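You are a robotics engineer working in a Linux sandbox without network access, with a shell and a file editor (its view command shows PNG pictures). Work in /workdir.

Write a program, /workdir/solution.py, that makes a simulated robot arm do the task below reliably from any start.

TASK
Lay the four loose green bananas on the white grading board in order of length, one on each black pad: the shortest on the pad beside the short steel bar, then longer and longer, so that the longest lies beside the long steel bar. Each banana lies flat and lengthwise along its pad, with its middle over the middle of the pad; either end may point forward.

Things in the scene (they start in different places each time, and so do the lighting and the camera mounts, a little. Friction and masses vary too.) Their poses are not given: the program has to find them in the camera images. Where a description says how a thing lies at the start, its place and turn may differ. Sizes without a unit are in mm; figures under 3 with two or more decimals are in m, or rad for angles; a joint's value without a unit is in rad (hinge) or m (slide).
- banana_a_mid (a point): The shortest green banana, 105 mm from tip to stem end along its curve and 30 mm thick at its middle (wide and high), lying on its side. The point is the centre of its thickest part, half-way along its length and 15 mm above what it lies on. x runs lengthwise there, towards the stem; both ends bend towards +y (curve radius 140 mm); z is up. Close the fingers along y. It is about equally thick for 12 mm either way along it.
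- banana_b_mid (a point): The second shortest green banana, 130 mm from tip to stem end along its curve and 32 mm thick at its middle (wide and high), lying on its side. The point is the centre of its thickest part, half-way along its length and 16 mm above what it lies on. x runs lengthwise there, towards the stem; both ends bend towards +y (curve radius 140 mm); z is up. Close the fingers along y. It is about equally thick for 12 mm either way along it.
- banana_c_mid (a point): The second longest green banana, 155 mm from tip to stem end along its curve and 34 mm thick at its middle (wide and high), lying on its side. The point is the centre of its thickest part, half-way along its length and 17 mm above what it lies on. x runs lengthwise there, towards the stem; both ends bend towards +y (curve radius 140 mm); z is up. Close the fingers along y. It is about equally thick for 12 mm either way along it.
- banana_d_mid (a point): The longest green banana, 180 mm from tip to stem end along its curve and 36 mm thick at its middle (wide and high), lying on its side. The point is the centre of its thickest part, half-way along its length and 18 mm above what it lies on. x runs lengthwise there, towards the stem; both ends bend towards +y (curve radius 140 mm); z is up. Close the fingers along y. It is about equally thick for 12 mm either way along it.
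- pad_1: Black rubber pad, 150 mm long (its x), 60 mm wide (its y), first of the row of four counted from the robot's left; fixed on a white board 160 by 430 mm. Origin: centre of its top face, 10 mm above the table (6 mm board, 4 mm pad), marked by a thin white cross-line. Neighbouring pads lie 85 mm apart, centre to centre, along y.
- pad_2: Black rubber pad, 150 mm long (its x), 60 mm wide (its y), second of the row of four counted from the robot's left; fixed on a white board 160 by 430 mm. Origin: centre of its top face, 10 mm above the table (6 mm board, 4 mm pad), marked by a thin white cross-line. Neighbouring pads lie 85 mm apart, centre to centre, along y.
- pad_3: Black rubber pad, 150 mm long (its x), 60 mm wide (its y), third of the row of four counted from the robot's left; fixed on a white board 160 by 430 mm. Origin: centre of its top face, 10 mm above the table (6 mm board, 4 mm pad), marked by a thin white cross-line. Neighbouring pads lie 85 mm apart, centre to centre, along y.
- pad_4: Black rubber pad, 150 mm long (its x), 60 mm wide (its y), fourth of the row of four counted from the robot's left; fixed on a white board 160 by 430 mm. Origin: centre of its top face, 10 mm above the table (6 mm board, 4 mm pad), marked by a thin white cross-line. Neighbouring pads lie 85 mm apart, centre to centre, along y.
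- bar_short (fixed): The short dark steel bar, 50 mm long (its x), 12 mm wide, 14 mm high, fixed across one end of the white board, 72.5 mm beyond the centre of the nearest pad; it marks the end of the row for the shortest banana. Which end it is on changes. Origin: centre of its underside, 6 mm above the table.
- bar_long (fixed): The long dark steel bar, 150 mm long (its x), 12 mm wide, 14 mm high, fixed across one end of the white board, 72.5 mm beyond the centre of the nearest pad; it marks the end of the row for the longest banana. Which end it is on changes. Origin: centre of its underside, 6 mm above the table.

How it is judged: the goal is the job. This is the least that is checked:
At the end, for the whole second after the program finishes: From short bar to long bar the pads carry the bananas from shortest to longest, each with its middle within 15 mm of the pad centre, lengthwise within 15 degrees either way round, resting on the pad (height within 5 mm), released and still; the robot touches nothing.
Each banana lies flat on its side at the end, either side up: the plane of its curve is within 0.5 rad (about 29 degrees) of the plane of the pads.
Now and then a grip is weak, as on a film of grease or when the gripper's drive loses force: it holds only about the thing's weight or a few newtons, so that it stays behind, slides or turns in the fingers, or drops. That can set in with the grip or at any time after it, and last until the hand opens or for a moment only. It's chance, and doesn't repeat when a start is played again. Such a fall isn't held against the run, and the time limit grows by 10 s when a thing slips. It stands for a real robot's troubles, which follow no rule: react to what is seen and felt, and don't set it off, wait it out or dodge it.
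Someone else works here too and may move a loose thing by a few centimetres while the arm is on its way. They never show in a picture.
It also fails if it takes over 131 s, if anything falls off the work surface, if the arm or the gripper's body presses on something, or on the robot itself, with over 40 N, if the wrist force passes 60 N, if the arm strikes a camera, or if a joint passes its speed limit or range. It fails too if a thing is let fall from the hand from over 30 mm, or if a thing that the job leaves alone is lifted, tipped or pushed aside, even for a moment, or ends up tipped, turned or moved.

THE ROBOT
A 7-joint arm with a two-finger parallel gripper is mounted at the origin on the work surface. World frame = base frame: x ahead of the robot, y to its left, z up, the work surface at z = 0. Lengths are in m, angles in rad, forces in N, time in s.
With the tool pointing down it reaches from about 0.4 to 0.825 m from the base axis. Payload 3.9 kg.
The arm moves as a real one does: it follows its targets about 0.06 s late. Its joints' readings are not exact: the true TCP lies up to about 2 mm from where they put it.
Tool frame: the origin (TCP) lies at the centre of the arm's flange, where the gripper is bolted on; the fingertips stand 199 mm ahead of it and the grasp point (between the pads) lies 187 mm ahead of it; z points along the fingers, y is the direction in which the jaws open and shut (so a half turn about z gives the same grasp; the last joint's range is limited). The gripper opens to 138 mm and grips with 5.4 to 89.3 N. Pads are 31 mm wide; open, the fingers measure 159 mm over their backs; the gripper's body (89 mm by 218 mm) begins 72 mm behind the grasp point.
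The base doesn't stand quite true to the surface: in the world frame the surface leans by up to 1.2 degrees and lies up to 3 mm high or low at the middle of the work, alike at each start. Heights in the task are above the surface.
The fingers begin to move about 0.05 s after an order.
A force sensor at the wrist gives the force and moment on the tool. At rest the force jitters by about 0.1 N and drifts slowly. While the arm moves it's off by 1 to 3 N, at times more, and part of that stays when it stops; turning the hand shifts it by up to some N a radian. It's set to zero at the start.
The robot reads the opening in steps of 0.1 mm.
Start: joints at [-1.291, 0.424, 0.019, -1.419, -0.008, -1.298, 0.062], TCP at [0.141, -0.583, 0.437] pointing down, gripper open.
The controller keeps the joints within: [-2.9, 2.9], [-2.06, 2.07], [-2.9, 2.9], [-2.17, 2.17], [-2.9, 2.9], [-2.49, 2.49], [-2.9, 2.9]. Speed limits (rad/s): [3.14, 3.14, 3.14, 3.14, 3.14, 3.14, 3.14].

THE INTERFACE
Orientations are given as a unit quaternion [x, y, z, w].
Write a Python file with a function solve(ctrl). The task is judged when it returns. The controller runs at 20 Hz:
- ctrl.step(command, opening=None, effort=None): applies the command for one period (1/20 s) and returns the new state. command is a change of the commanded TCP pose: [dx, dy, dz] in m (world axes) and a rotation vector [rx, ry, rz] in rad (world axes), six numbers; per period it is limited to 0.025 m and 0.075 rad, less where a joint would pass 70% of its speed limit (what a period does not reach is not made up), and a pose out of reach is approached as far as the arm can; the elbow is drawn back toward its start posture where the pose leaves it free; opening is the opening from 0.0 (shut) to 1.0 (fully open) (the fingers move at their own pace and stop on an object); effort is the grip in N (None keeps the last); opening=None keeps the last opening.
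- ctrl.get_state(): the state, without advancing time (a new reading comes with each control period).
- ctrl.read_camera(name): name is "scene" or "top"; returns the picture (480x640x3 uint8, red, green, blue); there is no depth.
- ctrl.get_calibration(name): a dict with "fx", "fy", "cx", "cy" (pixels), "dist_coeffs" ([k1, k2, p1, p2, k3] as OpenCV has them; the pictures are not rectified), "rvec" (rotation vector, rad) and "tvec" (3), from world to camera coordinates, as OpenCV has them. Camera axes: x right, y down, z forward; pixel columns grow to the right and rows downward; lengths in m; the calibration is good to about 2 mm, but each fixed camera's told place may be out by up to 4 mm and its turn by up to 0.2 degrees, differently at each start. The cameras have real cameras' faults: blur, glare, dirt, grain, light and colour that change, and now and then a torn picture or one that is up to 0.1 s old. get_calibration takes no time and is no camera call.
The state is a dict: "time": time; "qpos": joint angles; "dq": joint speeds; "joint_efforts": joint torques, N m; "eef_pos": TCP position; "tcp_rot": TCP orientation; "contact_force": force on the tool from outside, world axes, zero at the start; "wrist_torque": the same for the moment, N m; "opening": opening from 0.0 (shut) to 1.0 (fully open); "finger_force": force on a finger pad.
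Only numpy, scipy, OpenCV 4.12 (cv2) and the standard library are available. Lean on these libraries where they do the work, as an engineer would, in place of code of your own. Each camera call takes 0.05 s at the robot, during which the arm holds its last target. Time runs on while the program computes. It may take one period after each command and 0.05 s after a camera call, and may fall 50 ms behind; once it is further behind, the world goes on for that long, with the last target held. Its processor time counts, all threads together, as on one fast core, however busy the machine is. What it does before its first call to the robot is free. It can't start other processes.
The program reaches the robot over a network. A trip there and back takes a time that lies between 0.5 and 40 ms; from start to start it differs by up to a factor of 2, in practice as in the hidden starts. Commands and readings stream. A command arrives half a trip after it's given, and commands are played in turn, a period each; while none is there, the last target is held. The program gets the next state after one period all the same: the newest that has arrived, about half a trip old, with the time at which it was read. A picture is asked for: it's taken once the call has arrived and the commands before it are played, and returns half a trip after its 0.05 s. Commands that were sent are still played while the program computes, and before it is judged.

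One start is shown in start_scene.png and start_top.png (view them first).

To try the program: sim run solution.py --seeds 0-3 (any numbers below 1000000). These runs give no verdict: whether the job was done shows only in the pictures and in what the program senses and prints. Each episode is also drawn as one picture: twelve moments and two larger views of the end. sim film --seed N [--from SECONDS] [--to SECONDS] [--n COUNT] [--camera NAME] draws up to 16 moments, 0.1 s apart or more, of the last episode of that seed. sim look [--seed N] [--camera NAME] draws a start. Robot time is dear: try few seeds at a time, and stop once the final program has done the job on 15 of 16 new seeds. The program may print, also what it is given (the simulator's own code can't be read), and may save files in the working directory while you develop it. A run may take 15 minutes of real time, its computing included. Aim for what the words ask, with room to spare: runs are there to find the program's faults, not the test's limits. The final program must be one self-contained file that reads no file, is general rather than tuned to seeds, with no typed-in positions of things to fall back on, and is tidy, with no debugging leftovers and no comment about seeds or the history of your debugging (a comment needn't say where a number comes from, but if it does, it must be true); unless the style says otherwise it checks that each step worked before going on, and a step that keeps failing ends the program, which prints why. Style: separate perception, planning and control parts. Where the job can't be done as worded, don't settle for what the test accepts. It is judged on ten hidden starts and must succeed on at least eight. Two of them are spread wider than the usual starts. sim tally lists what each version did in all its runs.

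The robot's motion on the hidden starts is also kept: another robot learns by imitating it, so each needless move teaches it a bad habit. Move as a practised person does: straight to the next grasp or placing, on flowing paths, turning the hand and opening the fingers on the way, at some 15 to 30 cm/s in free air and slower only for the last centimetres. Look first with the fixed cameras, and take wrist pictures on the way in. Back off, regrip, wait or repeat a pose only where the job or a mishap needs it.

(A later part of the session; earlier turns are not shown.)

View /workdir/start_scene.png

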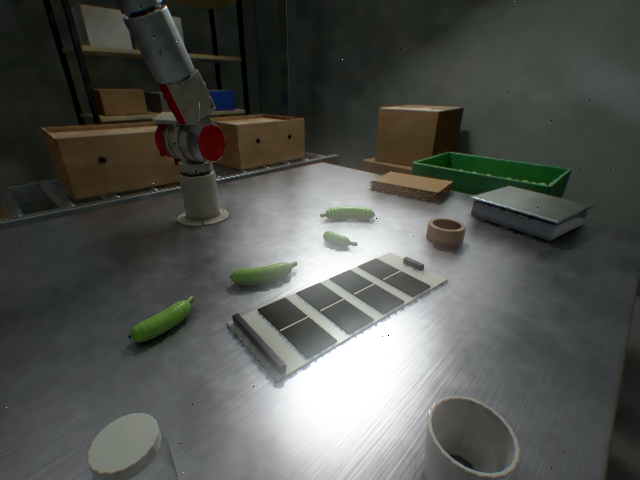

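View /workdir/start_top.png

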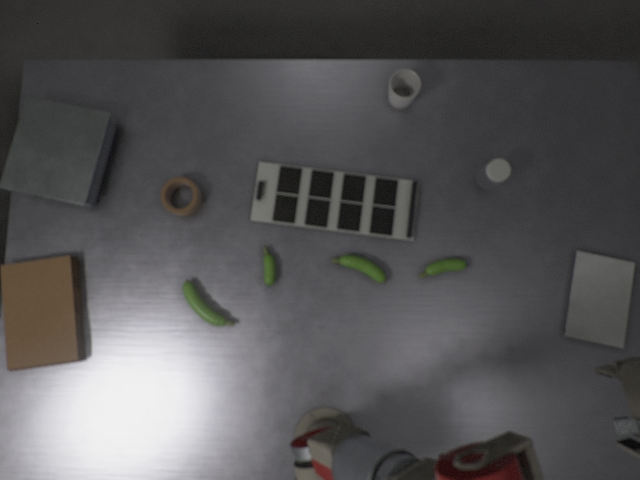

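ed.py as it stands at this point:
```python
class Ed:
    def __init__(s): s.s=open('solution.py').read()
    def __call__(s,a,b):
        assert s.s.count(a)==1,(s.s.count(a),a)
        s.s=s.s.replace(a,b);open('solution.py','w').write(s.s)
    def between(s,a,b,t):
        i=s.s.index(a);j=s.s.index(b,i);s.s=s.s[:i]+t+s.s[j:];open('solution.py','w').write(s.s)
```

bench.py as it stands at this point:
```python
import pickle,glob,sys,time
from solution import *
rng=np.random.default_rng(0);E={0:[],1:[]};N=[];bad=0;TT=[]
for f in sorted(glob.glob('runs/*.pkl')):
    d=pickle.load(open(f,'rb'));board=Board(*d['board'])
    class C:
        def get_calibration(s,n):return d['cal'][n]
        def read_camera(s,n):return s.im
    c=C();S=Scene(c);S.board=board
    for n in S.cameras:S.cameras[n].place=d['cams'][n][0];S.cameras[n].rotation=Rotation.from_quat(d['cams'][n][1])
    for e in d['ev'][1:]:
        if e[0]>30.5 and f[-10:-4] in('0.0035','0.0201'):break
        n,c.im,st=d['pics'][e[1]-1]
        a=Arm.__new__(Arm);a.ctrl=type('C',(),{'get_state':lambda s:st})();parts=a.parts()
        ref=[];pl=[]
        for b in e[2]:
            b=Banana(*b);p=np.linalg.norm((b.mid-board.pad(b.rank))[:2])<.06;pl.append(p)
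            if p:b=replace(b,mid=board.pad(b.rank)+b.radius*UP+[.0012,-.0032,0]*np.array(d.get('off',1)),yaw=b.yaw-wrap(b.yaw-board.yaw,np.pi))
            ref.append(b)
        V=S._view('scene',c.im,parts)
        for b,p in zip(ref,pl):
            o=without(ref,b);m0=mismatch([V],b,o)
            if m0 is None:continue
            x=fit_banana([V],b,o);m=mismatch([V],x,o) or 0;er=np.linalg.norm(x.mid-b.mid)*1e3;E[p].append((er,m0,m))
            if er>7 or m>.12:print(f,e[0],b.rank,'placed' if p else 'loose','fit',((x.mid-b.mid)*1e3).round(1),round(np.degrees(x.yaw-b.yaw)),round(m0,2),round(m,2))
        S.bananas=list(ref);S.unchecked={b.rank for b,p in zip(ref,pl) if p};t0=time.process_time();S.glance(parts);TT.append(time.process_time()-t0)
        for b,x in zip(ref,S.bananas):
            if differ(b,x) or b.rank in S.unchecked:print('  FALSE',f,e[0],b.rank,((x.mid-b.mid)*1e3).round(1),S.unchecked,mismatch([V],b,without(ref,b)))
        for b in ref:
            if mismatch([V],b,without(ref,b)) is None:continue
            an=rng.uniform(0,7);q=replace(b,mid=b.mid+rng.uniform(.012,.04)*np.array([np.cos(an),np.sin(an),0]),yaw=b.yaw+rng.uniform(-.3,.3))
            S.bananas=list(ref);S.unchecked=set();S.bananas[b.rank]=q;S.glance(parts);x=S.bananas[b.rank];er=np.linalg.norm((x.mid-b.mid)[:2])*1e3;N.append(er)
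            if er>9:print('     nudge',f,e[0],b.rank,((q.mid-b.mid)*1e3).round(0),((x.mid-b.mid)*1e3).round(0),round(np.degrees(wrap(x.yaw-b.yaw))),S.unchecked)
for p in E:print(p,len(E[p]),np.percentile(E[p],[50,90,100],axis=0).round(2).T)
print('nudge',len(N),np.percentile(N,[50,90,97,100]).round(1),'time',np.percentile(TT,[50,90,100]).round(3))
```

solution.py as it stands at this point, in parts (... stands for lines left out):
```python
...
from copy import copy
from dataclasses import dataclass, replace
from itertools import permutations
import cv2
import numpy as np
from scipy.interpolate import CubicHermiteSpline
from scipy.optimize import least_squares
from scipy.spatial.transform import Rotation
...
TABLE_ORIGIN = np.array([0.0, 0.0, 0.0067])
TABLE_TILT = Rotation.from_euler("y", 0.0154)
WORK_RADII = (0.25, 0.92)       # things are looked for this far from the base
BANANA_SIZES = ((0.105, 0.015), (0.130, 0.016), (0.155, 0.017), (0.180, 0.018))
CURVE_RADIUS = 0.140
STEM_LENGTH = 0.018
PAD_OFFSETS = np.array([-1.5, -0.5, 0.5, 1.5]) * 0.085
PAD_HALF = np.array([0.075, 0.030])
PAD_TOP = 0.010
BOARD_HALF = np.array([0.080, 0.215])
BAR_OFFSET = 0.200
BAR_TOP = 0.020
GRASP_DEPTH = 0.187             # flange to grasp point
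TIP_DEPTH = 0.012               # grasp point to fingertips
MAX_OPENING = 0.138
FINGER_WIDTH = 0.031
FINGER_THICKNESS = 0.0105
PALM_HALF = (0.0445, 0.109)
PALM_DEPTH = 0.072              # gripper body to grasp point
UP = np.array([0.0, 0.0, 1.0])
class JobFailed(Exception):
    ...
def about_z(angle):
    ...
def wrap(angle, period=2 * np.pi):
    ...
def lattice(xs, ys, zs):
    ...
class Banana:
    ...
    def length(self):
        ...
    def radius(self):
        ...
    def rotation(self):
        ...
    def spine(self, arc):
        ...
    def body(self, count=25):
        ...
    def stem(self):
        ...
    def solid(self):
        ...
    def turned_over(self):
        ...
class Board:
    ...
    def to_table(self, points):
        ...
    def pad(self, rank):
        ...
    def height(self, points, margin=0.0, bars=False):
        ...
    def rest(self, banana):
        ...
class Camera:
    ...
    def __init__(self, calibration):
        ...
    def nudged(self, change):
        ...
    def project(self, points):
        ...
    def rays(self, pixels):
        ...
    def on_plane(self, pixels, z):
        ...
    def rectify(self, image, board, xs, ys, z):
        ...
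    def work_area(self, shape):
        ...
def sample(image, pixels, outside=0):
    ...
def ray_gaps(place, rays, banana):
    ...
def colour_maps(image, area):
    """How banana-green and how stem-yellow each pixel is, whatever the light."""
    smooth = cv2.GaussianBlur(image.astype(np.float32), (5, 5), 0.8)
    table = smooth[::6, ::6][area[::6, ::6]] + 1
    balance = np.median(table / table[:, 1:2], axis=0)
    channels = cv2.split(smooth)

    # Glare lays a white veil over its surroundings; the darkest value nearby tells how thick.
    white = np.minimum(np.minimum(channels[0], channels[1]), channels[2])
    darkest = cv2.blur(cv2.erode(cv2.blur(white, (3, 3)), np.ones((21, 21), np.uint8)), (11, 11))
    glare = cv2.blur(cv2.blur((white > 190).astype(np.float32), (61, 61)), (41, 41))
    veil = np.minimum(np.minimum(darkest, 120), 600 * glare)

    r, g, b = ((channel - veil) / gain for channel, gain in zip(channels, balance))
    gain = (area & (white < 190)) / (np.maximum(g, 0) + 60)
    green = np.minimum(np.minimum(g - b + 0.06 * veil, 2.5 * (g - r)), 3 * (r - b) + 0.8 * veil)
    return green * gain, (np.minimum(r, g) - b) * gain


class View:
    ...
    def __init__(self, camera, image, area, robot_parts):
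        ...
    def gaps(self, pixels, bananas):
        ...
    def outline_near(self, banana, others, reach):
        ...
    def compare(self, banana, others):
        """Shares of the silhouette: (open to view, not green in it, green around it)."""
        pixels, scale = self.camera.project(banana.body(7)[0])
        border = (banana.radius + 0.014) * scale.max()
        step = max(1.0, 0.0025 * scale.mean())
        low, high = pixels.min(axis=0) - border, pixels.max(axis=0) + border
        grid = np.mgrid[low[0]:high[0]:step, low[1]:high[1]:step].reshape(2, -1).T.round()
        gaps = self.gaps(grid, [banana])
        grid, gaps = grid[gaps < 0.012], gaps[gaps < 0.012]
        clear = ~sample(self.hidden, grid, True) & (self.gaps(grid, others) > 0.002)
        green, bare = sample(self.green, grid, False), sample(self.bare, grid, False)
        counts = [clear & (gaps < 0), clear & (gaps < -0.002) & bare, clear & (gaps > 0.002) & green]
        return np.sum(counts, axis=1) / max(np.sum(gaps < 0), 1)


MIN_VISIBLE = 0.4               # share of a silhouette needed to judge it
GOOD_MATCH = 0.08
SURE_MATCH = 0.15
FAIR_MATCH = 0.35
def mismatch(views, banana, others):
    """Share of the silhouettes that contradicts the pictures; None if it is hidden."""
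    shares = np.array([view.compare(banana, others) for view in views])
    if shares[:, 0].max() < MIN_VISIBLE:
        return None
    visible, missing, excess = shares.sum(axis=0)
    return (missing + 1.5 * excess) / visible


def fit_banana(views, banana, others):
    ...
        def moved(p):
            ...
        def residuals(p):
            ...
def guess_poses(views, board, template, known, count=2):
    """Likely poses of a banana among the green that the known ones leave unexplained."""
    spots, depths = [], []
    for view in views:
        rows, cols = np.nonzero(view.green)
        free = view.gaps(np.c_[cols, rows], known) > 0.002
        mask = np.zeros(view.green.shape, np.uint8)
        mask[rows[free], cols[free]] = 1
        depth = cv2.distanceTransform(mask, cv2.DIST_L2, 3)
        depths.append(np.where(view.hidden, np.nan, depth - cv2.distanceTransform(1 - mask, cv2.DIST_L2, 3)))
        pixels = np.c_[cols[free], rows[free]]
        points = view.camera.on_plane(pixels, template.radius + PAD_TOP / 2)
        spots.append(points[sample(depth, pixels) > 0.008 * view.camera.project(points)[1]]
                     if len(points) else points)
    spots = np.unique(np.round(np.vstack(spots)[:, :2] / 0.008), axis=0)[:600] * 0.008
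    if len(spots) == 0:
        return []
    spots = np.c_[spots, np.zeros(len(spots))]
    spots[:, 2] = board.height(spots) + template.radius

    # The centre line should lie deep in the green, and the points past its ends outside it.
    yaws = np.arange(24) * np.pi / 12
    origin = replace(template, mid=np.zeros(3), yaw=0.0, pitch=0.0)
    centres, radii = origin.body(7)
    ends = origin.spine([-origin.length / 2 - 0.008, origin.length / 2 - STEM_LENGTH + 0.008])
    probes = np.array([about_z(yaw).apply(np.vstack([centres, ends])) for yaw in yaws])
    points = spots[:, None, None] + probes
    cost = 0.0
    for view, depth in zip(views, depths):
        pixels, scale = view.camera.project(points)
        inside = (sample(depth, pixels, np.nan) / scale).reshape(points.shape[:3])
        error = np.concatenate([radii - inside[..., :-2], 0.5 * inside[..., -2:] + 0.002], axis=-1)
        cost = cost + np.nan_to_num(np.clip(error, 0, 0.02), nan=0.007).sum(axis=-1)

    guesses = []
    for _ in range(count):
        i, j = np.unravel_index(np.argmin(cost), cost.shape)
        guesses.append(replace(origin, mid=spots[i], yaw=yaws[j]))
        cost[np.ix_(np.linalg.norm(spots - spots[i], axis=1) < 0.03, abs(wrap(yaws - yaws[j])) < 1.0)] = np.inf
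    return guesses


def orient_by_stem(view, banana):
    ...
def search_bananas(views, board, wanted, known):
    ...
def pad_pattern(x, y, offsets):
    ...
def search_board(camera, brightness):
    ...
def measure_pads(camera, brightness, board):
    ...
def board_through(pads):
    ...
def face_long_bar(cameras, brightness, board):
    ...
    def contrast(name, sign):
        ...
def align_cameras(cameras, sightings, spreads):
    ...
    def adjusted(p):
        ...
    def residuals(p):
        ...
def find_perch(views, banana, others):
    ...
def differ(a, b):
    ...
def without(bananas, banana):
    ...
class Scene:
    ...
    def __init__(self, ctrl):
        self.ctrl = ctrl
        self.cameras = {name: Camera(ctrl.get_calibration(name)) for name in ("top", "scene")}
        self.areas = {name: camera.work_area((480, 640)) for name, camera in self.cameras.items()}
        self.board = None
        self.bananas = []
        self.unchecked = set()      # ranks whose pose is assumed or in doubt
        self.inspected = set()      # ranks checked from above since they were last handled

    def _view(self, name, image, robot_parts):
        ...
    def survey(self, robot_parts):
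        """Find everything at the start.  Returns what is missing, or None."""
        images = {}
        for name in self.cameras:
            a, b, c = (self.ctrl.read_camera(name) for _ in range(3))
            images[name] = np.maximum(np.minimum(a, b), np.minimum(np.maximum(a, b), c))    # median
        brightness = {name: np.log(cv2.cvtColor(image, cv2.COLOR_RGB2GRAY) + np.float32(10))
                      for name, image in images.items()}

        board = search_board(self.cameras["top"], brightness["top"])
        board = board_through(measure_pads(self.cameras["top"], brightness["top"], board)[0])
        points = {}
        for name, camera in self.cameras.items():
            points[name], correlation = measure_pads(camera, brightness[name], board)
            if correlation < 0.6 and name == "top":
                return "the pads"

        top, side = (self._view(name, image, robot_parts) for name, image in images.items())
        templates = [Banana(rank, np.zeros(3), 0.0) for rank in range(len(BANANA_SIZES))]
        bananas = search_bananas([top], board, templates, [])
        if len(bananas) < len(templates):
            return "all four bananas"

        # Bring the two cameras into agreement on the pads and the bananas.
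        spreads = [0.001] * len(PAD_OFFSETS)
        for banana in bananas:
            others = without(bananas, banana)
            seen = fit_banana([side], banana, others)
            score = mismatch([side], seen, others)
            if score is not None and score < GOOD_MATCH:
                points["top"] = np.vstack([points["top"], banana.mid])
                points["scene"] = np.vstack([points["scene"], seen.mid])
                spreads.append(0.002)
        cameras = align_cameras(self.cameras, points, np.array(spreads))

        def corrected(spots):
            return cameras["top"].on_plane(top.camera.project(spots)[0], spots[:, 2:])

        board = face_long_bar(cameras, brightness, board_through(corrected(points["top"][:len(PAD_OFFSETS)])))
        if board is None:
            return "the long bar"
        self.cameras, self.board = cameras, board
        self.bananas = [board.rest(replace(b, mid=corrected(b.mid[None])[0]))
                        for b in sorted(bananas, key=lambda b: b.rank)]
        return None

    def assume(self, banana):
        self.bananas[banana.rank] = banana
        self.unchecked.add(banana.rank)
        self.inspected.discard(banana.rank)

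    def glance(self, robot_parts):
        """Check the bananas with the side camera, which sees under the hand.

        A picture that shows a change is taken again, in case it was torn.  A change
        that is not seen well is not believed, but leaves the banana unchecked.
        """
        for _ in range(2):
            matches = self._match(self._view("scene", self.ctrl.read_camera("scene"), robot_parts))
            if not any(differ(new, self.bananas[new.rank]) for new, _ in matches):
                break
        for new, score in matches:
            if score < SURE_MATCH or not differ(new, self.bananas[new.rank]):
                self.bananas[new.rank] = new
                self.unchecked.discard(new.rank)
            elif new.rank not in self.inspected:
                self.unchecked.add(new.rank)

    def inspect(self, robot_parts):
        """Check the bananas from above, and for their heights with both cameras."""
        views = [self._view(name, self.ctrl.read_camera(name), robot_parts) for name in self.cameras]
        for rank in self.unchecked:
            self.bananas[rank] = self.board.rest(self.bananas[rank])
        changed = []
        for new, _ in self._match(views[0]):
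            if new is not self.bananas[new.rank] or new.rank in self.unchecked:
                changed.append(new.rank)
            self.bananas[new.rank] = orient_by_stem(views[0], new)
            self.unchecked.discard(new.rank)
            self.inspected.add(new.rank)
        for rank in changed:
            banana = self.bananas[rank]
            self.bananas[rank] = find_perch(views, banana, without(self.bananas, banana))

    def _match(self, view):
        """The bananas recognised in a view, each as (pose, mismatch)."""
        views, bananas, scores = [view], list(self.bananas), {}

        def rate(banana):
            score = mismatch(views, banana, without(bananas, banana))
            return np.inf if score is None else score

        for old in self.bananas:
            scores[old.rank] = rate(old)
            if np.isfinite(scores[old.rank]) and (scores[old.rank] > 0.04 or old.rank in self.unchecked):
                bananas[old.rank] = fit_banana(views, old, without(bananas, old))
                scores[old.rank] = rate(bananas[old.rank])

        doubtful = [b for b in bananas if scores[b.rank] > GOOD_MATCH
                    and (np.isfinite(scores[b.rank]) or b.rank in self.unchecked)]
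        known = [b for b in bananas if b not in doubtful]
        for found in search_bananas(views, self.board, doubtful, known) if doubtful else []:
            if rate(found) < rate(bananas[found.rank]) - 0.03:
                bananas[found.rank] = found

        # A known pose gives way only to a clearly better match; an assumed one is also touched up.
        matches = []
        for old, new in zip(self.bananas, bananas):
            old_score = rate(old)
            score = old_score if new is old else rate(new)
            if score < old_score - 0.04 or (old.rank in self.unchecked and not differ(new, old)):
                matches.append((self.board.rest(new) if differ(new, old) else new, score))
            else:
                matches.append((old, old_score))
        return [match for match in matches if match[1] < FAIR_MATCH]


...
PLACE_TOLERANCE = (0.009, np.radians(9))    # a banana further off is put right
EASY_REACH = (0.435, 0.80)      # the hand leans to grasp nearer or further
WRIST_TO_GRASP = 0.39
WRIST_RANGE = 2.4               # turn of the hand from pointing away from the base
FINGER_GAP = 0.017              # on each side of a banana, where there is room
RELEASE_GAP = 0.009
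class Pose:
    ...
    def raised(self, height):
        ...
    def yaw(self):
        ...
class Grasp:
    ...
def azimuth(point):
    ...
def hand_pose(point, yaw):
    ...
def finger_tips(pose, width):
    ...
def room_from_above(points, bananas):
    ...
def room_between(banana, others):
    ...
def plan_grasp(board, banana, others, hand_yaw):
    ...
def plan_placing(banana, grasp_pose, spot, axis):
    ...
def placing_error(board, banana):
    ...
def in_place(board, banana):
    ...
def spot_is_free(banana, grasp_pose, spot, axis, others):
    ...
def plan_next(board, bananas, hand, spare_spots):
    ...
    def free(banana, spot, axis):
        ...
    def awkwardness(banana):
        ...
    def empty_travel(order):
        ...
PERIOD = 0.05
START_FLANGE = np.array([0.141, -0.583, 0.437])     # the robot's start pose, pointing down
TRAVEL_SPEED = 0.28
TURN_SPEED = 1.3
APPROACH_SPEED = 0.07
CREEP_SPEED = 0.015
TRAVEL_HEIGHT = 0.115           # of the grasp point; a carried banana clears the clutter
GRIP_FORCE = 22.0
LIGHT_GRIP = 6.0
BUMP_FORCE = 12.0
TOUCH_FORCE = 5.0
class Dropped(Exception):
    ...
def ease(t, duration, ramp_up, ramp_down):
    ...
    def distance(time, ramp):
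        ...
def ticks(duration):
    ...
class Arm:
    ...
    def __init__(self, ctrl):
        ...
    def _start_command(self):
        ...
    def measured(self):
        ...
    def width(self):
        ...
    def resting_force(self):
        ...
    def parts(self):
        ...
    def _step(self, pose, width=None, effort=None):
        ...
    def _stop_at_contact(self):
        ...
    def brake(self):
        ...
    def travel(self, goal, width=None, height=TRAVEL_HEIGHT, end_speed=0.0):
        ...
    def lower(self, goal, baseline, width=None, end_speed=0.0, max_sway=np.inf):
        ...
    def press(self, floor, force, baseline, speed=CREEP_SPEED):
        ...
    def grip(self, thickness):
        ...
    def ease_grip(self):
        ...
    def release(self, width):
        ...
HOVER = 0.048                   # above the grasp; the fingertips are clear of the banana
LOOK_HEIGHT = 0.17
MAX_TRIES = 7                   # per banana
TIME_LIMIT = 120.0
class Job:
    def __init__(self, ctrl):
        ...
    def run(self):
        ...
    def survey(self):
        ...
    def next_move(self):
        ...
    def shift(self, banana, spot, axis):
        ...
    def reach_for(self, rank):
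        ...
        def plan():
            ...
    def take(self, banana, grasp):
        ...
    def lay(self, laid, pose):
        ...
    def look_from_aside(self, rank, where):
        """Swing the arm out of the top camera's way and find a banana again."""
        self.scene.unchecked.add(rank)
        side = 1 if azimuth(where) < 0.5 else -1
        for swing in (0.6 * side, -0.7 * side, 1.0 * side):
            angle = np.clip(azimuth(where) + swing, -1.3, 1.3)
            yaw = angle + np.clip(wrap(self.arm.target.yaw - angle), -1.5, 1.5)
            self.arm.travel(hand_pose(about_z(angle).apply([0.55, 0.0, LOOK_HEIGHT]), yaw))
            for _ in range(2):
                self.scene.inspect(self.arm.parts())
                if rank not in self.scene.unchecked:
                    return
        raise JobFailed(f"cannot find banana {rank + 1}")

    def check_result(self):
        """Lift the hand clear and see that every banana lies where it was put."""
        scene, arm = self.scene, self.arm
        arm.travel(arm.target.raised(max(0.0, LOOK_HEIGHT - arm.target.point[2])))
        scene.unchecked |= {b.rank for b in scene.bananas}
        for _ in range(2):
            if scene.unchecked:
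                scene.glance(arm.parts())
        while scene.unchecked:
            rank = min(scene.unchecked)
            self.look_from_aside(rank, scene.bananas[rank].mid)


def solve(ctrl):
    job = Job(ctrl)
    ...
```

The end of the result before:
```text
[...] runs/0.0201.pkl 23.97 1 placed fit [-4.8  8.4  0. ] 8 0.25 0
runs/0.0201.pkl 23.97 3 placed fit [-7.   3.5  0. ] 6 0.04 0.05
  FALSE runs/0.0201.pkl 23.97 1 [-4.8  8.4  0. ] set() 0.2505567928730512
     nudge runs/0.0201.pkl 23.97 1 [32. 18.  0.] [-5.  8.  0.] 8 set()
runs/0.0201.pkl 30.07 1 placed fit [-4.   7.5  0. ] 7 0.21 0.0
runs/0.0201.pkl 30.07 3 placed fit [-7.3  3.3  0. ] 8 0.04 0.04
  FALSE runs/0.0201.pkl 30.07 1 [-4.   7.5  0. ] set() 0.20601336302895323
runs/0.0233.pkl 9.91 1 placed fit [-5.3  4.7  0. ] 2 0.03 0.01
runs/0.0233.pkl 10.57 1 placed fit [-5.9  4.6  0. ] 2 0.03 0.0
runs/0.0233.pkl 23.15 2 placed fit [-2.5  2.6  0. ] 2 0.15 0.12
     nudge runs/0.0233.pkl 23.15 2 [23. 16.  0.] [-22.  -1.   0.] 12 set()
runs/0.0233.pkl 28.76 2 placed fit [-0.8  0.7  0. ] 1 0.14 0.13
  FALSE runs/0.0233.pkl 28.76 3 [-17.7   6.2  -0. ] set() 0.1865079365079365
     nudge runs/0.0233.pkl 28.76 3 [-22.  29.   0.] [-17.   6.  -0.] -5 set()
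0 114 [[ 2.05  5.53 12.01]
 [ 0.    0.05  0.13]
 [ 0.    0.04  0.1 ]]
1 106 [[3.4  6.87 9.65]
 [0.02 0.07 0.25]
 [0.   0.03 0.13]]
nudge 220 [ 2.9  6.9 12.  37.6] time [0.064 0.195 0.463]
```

```bash
cd /workdir; cat > show.py <<'E'
import pickle,sys
from solution import *
rows=[]
for arg in sys.argv[1:]:
    k,t=arg.split(':');d=pickle.load(open(f'runs/{k}.pkl','rb'));e=min(d['ev'],key=lambda e:abs(e[0]-float(t)));n,im,st=d['pics'][e[1]-1]
    c=Camera(d['cal'][n]);c.place=d['cams'][n][0];c.rotation=Rotation.from_quat(d['cams'][n][1])
    a=Arm.__new__(Arm);a.ctrl=type('C',(),{'get_state':lambda s:st})();ar=c.work_area((480,640));V=View(c,im,ar,a.parts());g=colour_maps(im,ar)[0]
    o=(255*(im/255.)**.7).astype('u1')[:,:,::-1].copy();m=np.dstack([V.hidden*120,V.green*200,(~V.bare&~V.green)*200]).astype('u1')
    for b in e[2]: cv2.polylines(m,[c.project(Banana(*b).solid()[0])[0].astype('i4')],False,(255,255,255))
    sl=np.s_[170:400,130:490];rows.append(np.hstack([o[sl],cv2.applyColorMap((np.clip(g/cv2.blur(g,(5,5)).max(),0,1)*255).astype('u1'),cv2.COLORMAP_TURBO)[sl],m[sl]]))
cv2.imwrite('a.png',cv2.resize(np.vstack(rows),None,fx=1.8,fy=1.8))
E
python3 show.py 0.0233:28.76 0.0233:23.15 0.0040:11.32 0.0138:15.43
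```

View /workdir/a.png

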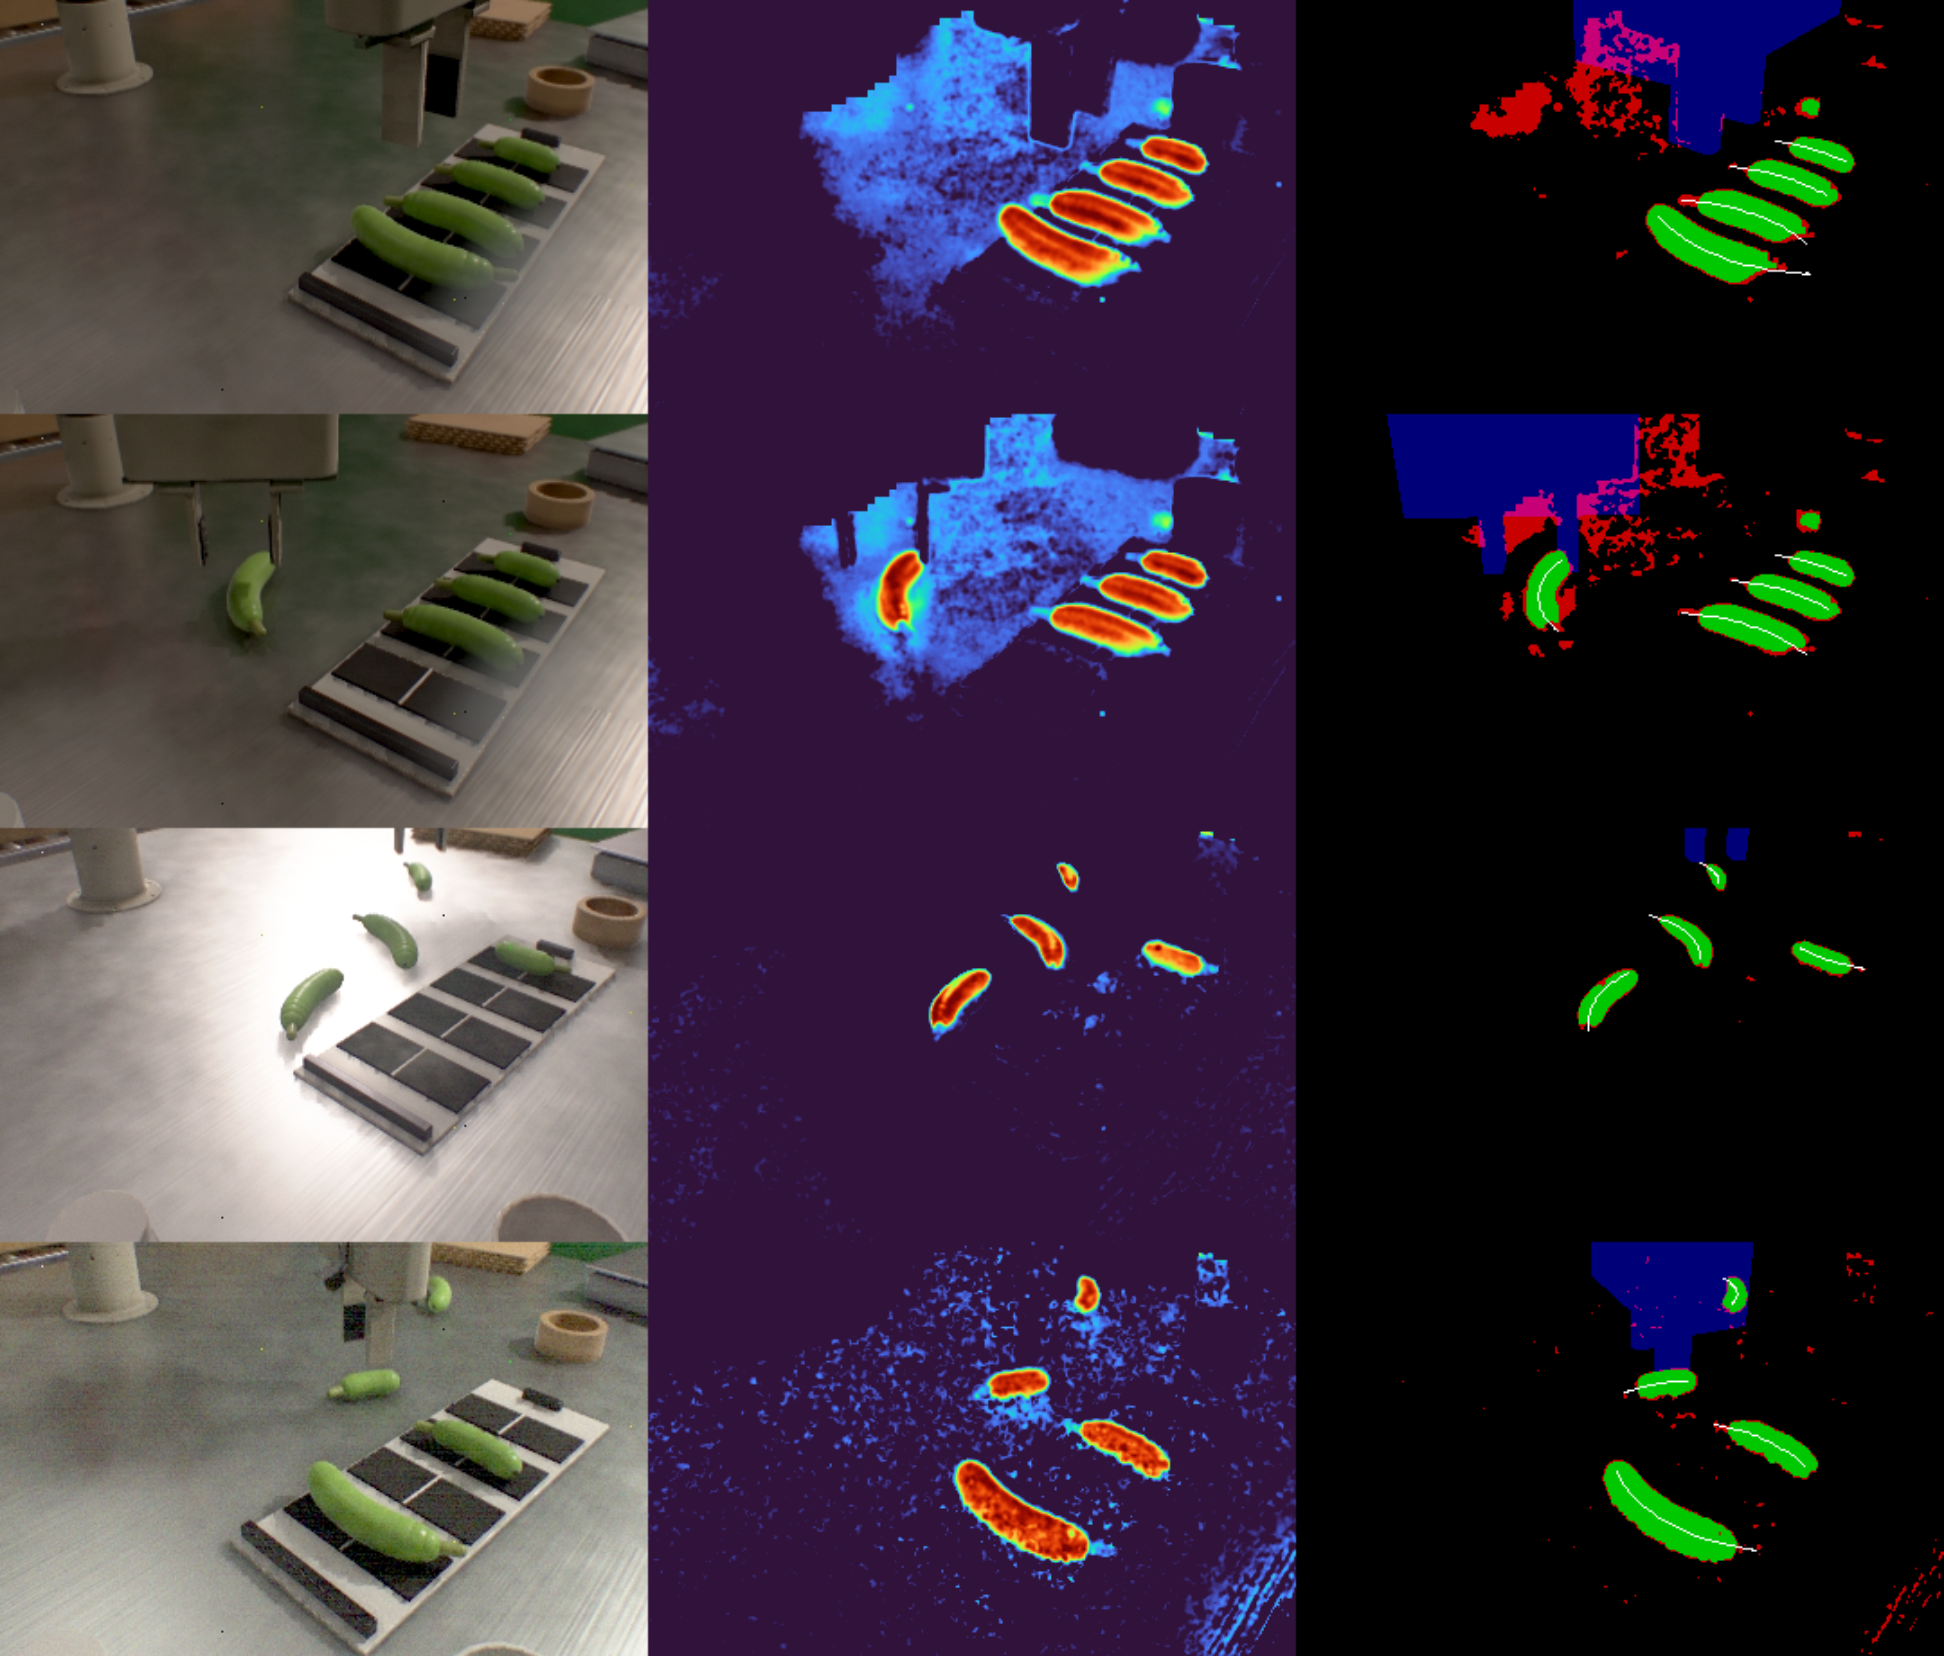

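```bash
cd /workdir; python3 - <<'E'
from ed import Ed
r=Ed()
r("    veil = np.minimum(np.minimum(darkest, 120), 600 * glare)\n","    veil = np.minimum(np.minimum(darkest, 120), np.maximum(600 * glare, 2 * (darkest - 20)))\n")
r('(open to view, not green in it, green around it)','(open to view, green in it, bare in it, green around it)')
r("        counts = [clear & (gaps < 0), clear & (gaps < -0.002) & bare, clear & (gaps > 0.002) & green]\n        return np.sum(counts, axis=1)",
"        counts = clear & np.array([gaps < 0, (gaps < 0) & green, (gaps < -0.002) & bare, (gaps > 0.002) & green])\n        return np.sum(counts, axis=1)")
r("visible, missing, excess =","visible, _, missing, excess =")
r('''    yaws = np.arange(24) * np.pi / 12
''','''    # A slanting view hardly tells one end from the other, so it tries only modest turns.
    steps = np.arange(24) if views[0].camera.looks_down else np.arange(-5, 6)
    yaws = template.yaw + steps * np.pi / 12
''')
r('''        self.inspected = set()      # ranks checked from above since they were last handled
''','''        self.trusted = set()        # ranks seen from above whose poor side view is no cause for doubt
        self.side_errors = []       # (place, by how much the side camera misjudges a banana there)
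''')
r("        self.inspected.discard(banana.rank)","        self.trusted.discard(banana.rank)")
r("            self.inspected.add(new.rank)\n","            self.trusted.add(new.rank)\n")
r('''            return "all four bananas"
''','''            return "all four bananas"
        bananas = sorted((orient_by_stem(top, b) for b in bananas), key=lambda b: b.rank)
''')
r('''            if score is not None and score < GOOD_MATCH:
                points''','''            if score is None or score > SURE_MATCH:
                self.trusted.add(banana.rank)
            else:
                points''')
r.between("        def corrected","    def assume",'''        top_points, side_points = (cameras[name].on_plane(self.cameras[name].project(spots)[0], spots[:, 2:])
                                   for name, spots in points.items())
        pads = len(PAD_OFFSETS)
        board = face_long_bar(cameras, brightness, board_through(top_points[:pads]))
        if board is None:
            return "the long bar"
        self.cameras, self.board = cameras, board
        self.bananas = [board.rest(replace(b, mid=cameras["top"].on_plane(top.camera.project(b.mid)[0], b.mid[2])[0]))
                        for b in bananas]
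        self.side_errors = list(zip(top_points[pads:], (side_points - top_points)[pads:]))
        return None

''')
r.between("        for _ in range(2):\n            matches","    def inspect",'''        for _ in range(2):
            view = self._view("scene", self.ctrl.read_camera("scene"), robot_parts)
            matches = [(self._unbias(new), score) for new, score in self._match(view)]
            if not any(differ(new, self.bananas[new.rank]) or (score > FAIR_MATCH and new.rank not in self.trusted)
                       for new, score in matches):
                break
        for new, score in matches:
            if score < (SURE_MATCH if differ(new, self.bananas[new.rank]) else FAIR_MATCH):
                self.bananas[new.rank] = new
                self.unchecked.discard(new.rank)
            elif new.rank not in self.trusted:
                self.unchecked.add(new.rank)

    def _unbias(self, banana):
        """Correct a new sighting by the side camera with the error it showed there at the start."""
        if banana is not self.bananas[banana.rank] and self.board.height(banana.mid)[0] == 0:
            for place, error in self.side_errors:
                if np.linalg.norm(banana.mid - place) < 0.06:
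                    return replace(banana, mid=banana.mid - error)
        return banana

''')
r('''        for new, _ in self._match(views[0]):
''','''        for new, score in self._match(views[0]):
            if score > FAIR_MATCH:
                continue
''')
r('"""The bananas recognised in a view, each as (pose, mismatch)."""','"""The best pose and its mismatch for each banana that the view should show."""')
r.between("        # A known pose gives way","# =====",'''        # Glare and dirt take green away, so a move counts only if it explains fresh green.
        matches = []
        for old, new in zip(self.bananas, bananas):
            match = (old, scores[old.rank] if new is old else rate(old))
            if new is not old:
                score, fresh = rate(new), view.compare(new, without(bananas, old) + [old])[1]
                if (score < match[1] - 0.04 and fresh > 0.02) or (old.rank in self.unchecked and not differ(new, old)):
                    match = (self.board.rest(new) if differ(new, old) else new, score)
            matches.append(match)
        return [match for match in matches if np.isfinite(match[1])]


''')
E
python3 - <<'E'
s=open('/workdir/bench.py').read()
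a=s.index("    for n in S.cameras:S.cam");b=s.index("    for e in d['ev']")
s=s[:a]+'''    it=iter(d['pics']);C.read_camera=lambda s,n:next(it)[1];t0=time.process_time();assert S.survey([]) is None;board=S.board;C.read_camera=lambda s,n:s.im;TS.append(time.process_time()-t0)
    B0=list(S.bananas)
'''+s[b:]
s=s.replace("TT=[]","TT=[];TS=[]").replace("            ref.append(b)","            elif np.linalg.norm(b.mid-B0[b.rank].mid)<.014:b=B0[b.rank]\n            ref.append(b)")+"print('survey',np.round(TS,2))\n"
open('/workdir/bench.py','w').write(s)
E
OMP_NUM_THREADS=1 python3 -m cProfile -o prof bench.py; python3 -c "
import pstats;pstats.Stats('prof').sort_stats('cumtime').print_stats('solution',16)" | tail -20
```

```text
runs/0.0040.pkl 4.03 2 loose fit [-5.5  9.2  0. ] -2 0.04 0.04
     nudge runs/0.0040.pkl 4.03 2 [23.  9.  0.] [-6. 11. -0.] -2 set()
  FALSE runs/0.0040.pkl 32.2 2 [4.6 4.5 0. ] set() 0.11578044596912522
     nudge runs/0.0138.pkl 15.43 2 [ -5. -37.   0.] [ -5. -37.   0.] -15 set()
     nudge runs/0.0141.pkl 28.98 3 [16.  3.  0.] [16.  3.  0.] 13 set()

   ncalls  tottime  percall  cumtime  percall filename:lineno(function)
      140    0.011    0.000   22.357    0.160 /workdir/solution.py:599(glance)
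      251    0.033    0.000   17.881    0.071 /workdir/solution.py:644(_match)
      781    0.030    0.000   12.057    0.015 /workdir/solution.py:319(fit_banana)
    62873    3.865    0.000    9.537    0.000 /workdir/solution.py:214(ray_gaps)
     3448    0.341    0.000    8.772    0.003 /workdir/solution.py:289(compare)
     3014    0.036    0.000    7.729    0.003 /workdir/solution.py:310(mismatch)
     7000    0.085    0.000    6.983    0.001 /workdir/solution.py:275(gaps)
     2449    0.011    0.000    6.245    0.003 /workdir/solution.py:648(rate)
       72    0.006    0.000    5.991    0.083 /workdir/solution.py:399(search_bananas)
    42594    0.329    0.000    5.154    0.000 /workdir/solution.py:333(residuals)
      291    0.005    0.000    5.145    0.018 /workdir/solution.py:541(_view)
      291    0.379    0.001    5.141    0.018 /workdir/solution.py:244(__init__)
    21337    0.030    0.000    4.603    0.000 /workdir/solution.py:278(<genexpr>)
        6    0.017    0.003    4.125    0.687 /workdir/solution.py:544(survey)
    66425    0.843    0.000    4.086    0.000 /workdir/solution.py:97(body)
      291    1.409    0.005    3.658    0.013 /workdir/solution.py:222(colour_maps)


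Traceback (most recent call last):
  File "bench.py", line 10, in <module>
    it=iter(d['pics']);C.read_camera=lambda s,n:next(it)[1];t0=time.process_time();assert S.survey([]) is None;board=S.board;C.read_camera=lambda s,n:s.im;TS.append(time.process_time()-t0)
                                                                                          ^^^^^^^^^^^^^^^^^^^^
AssertionError
```

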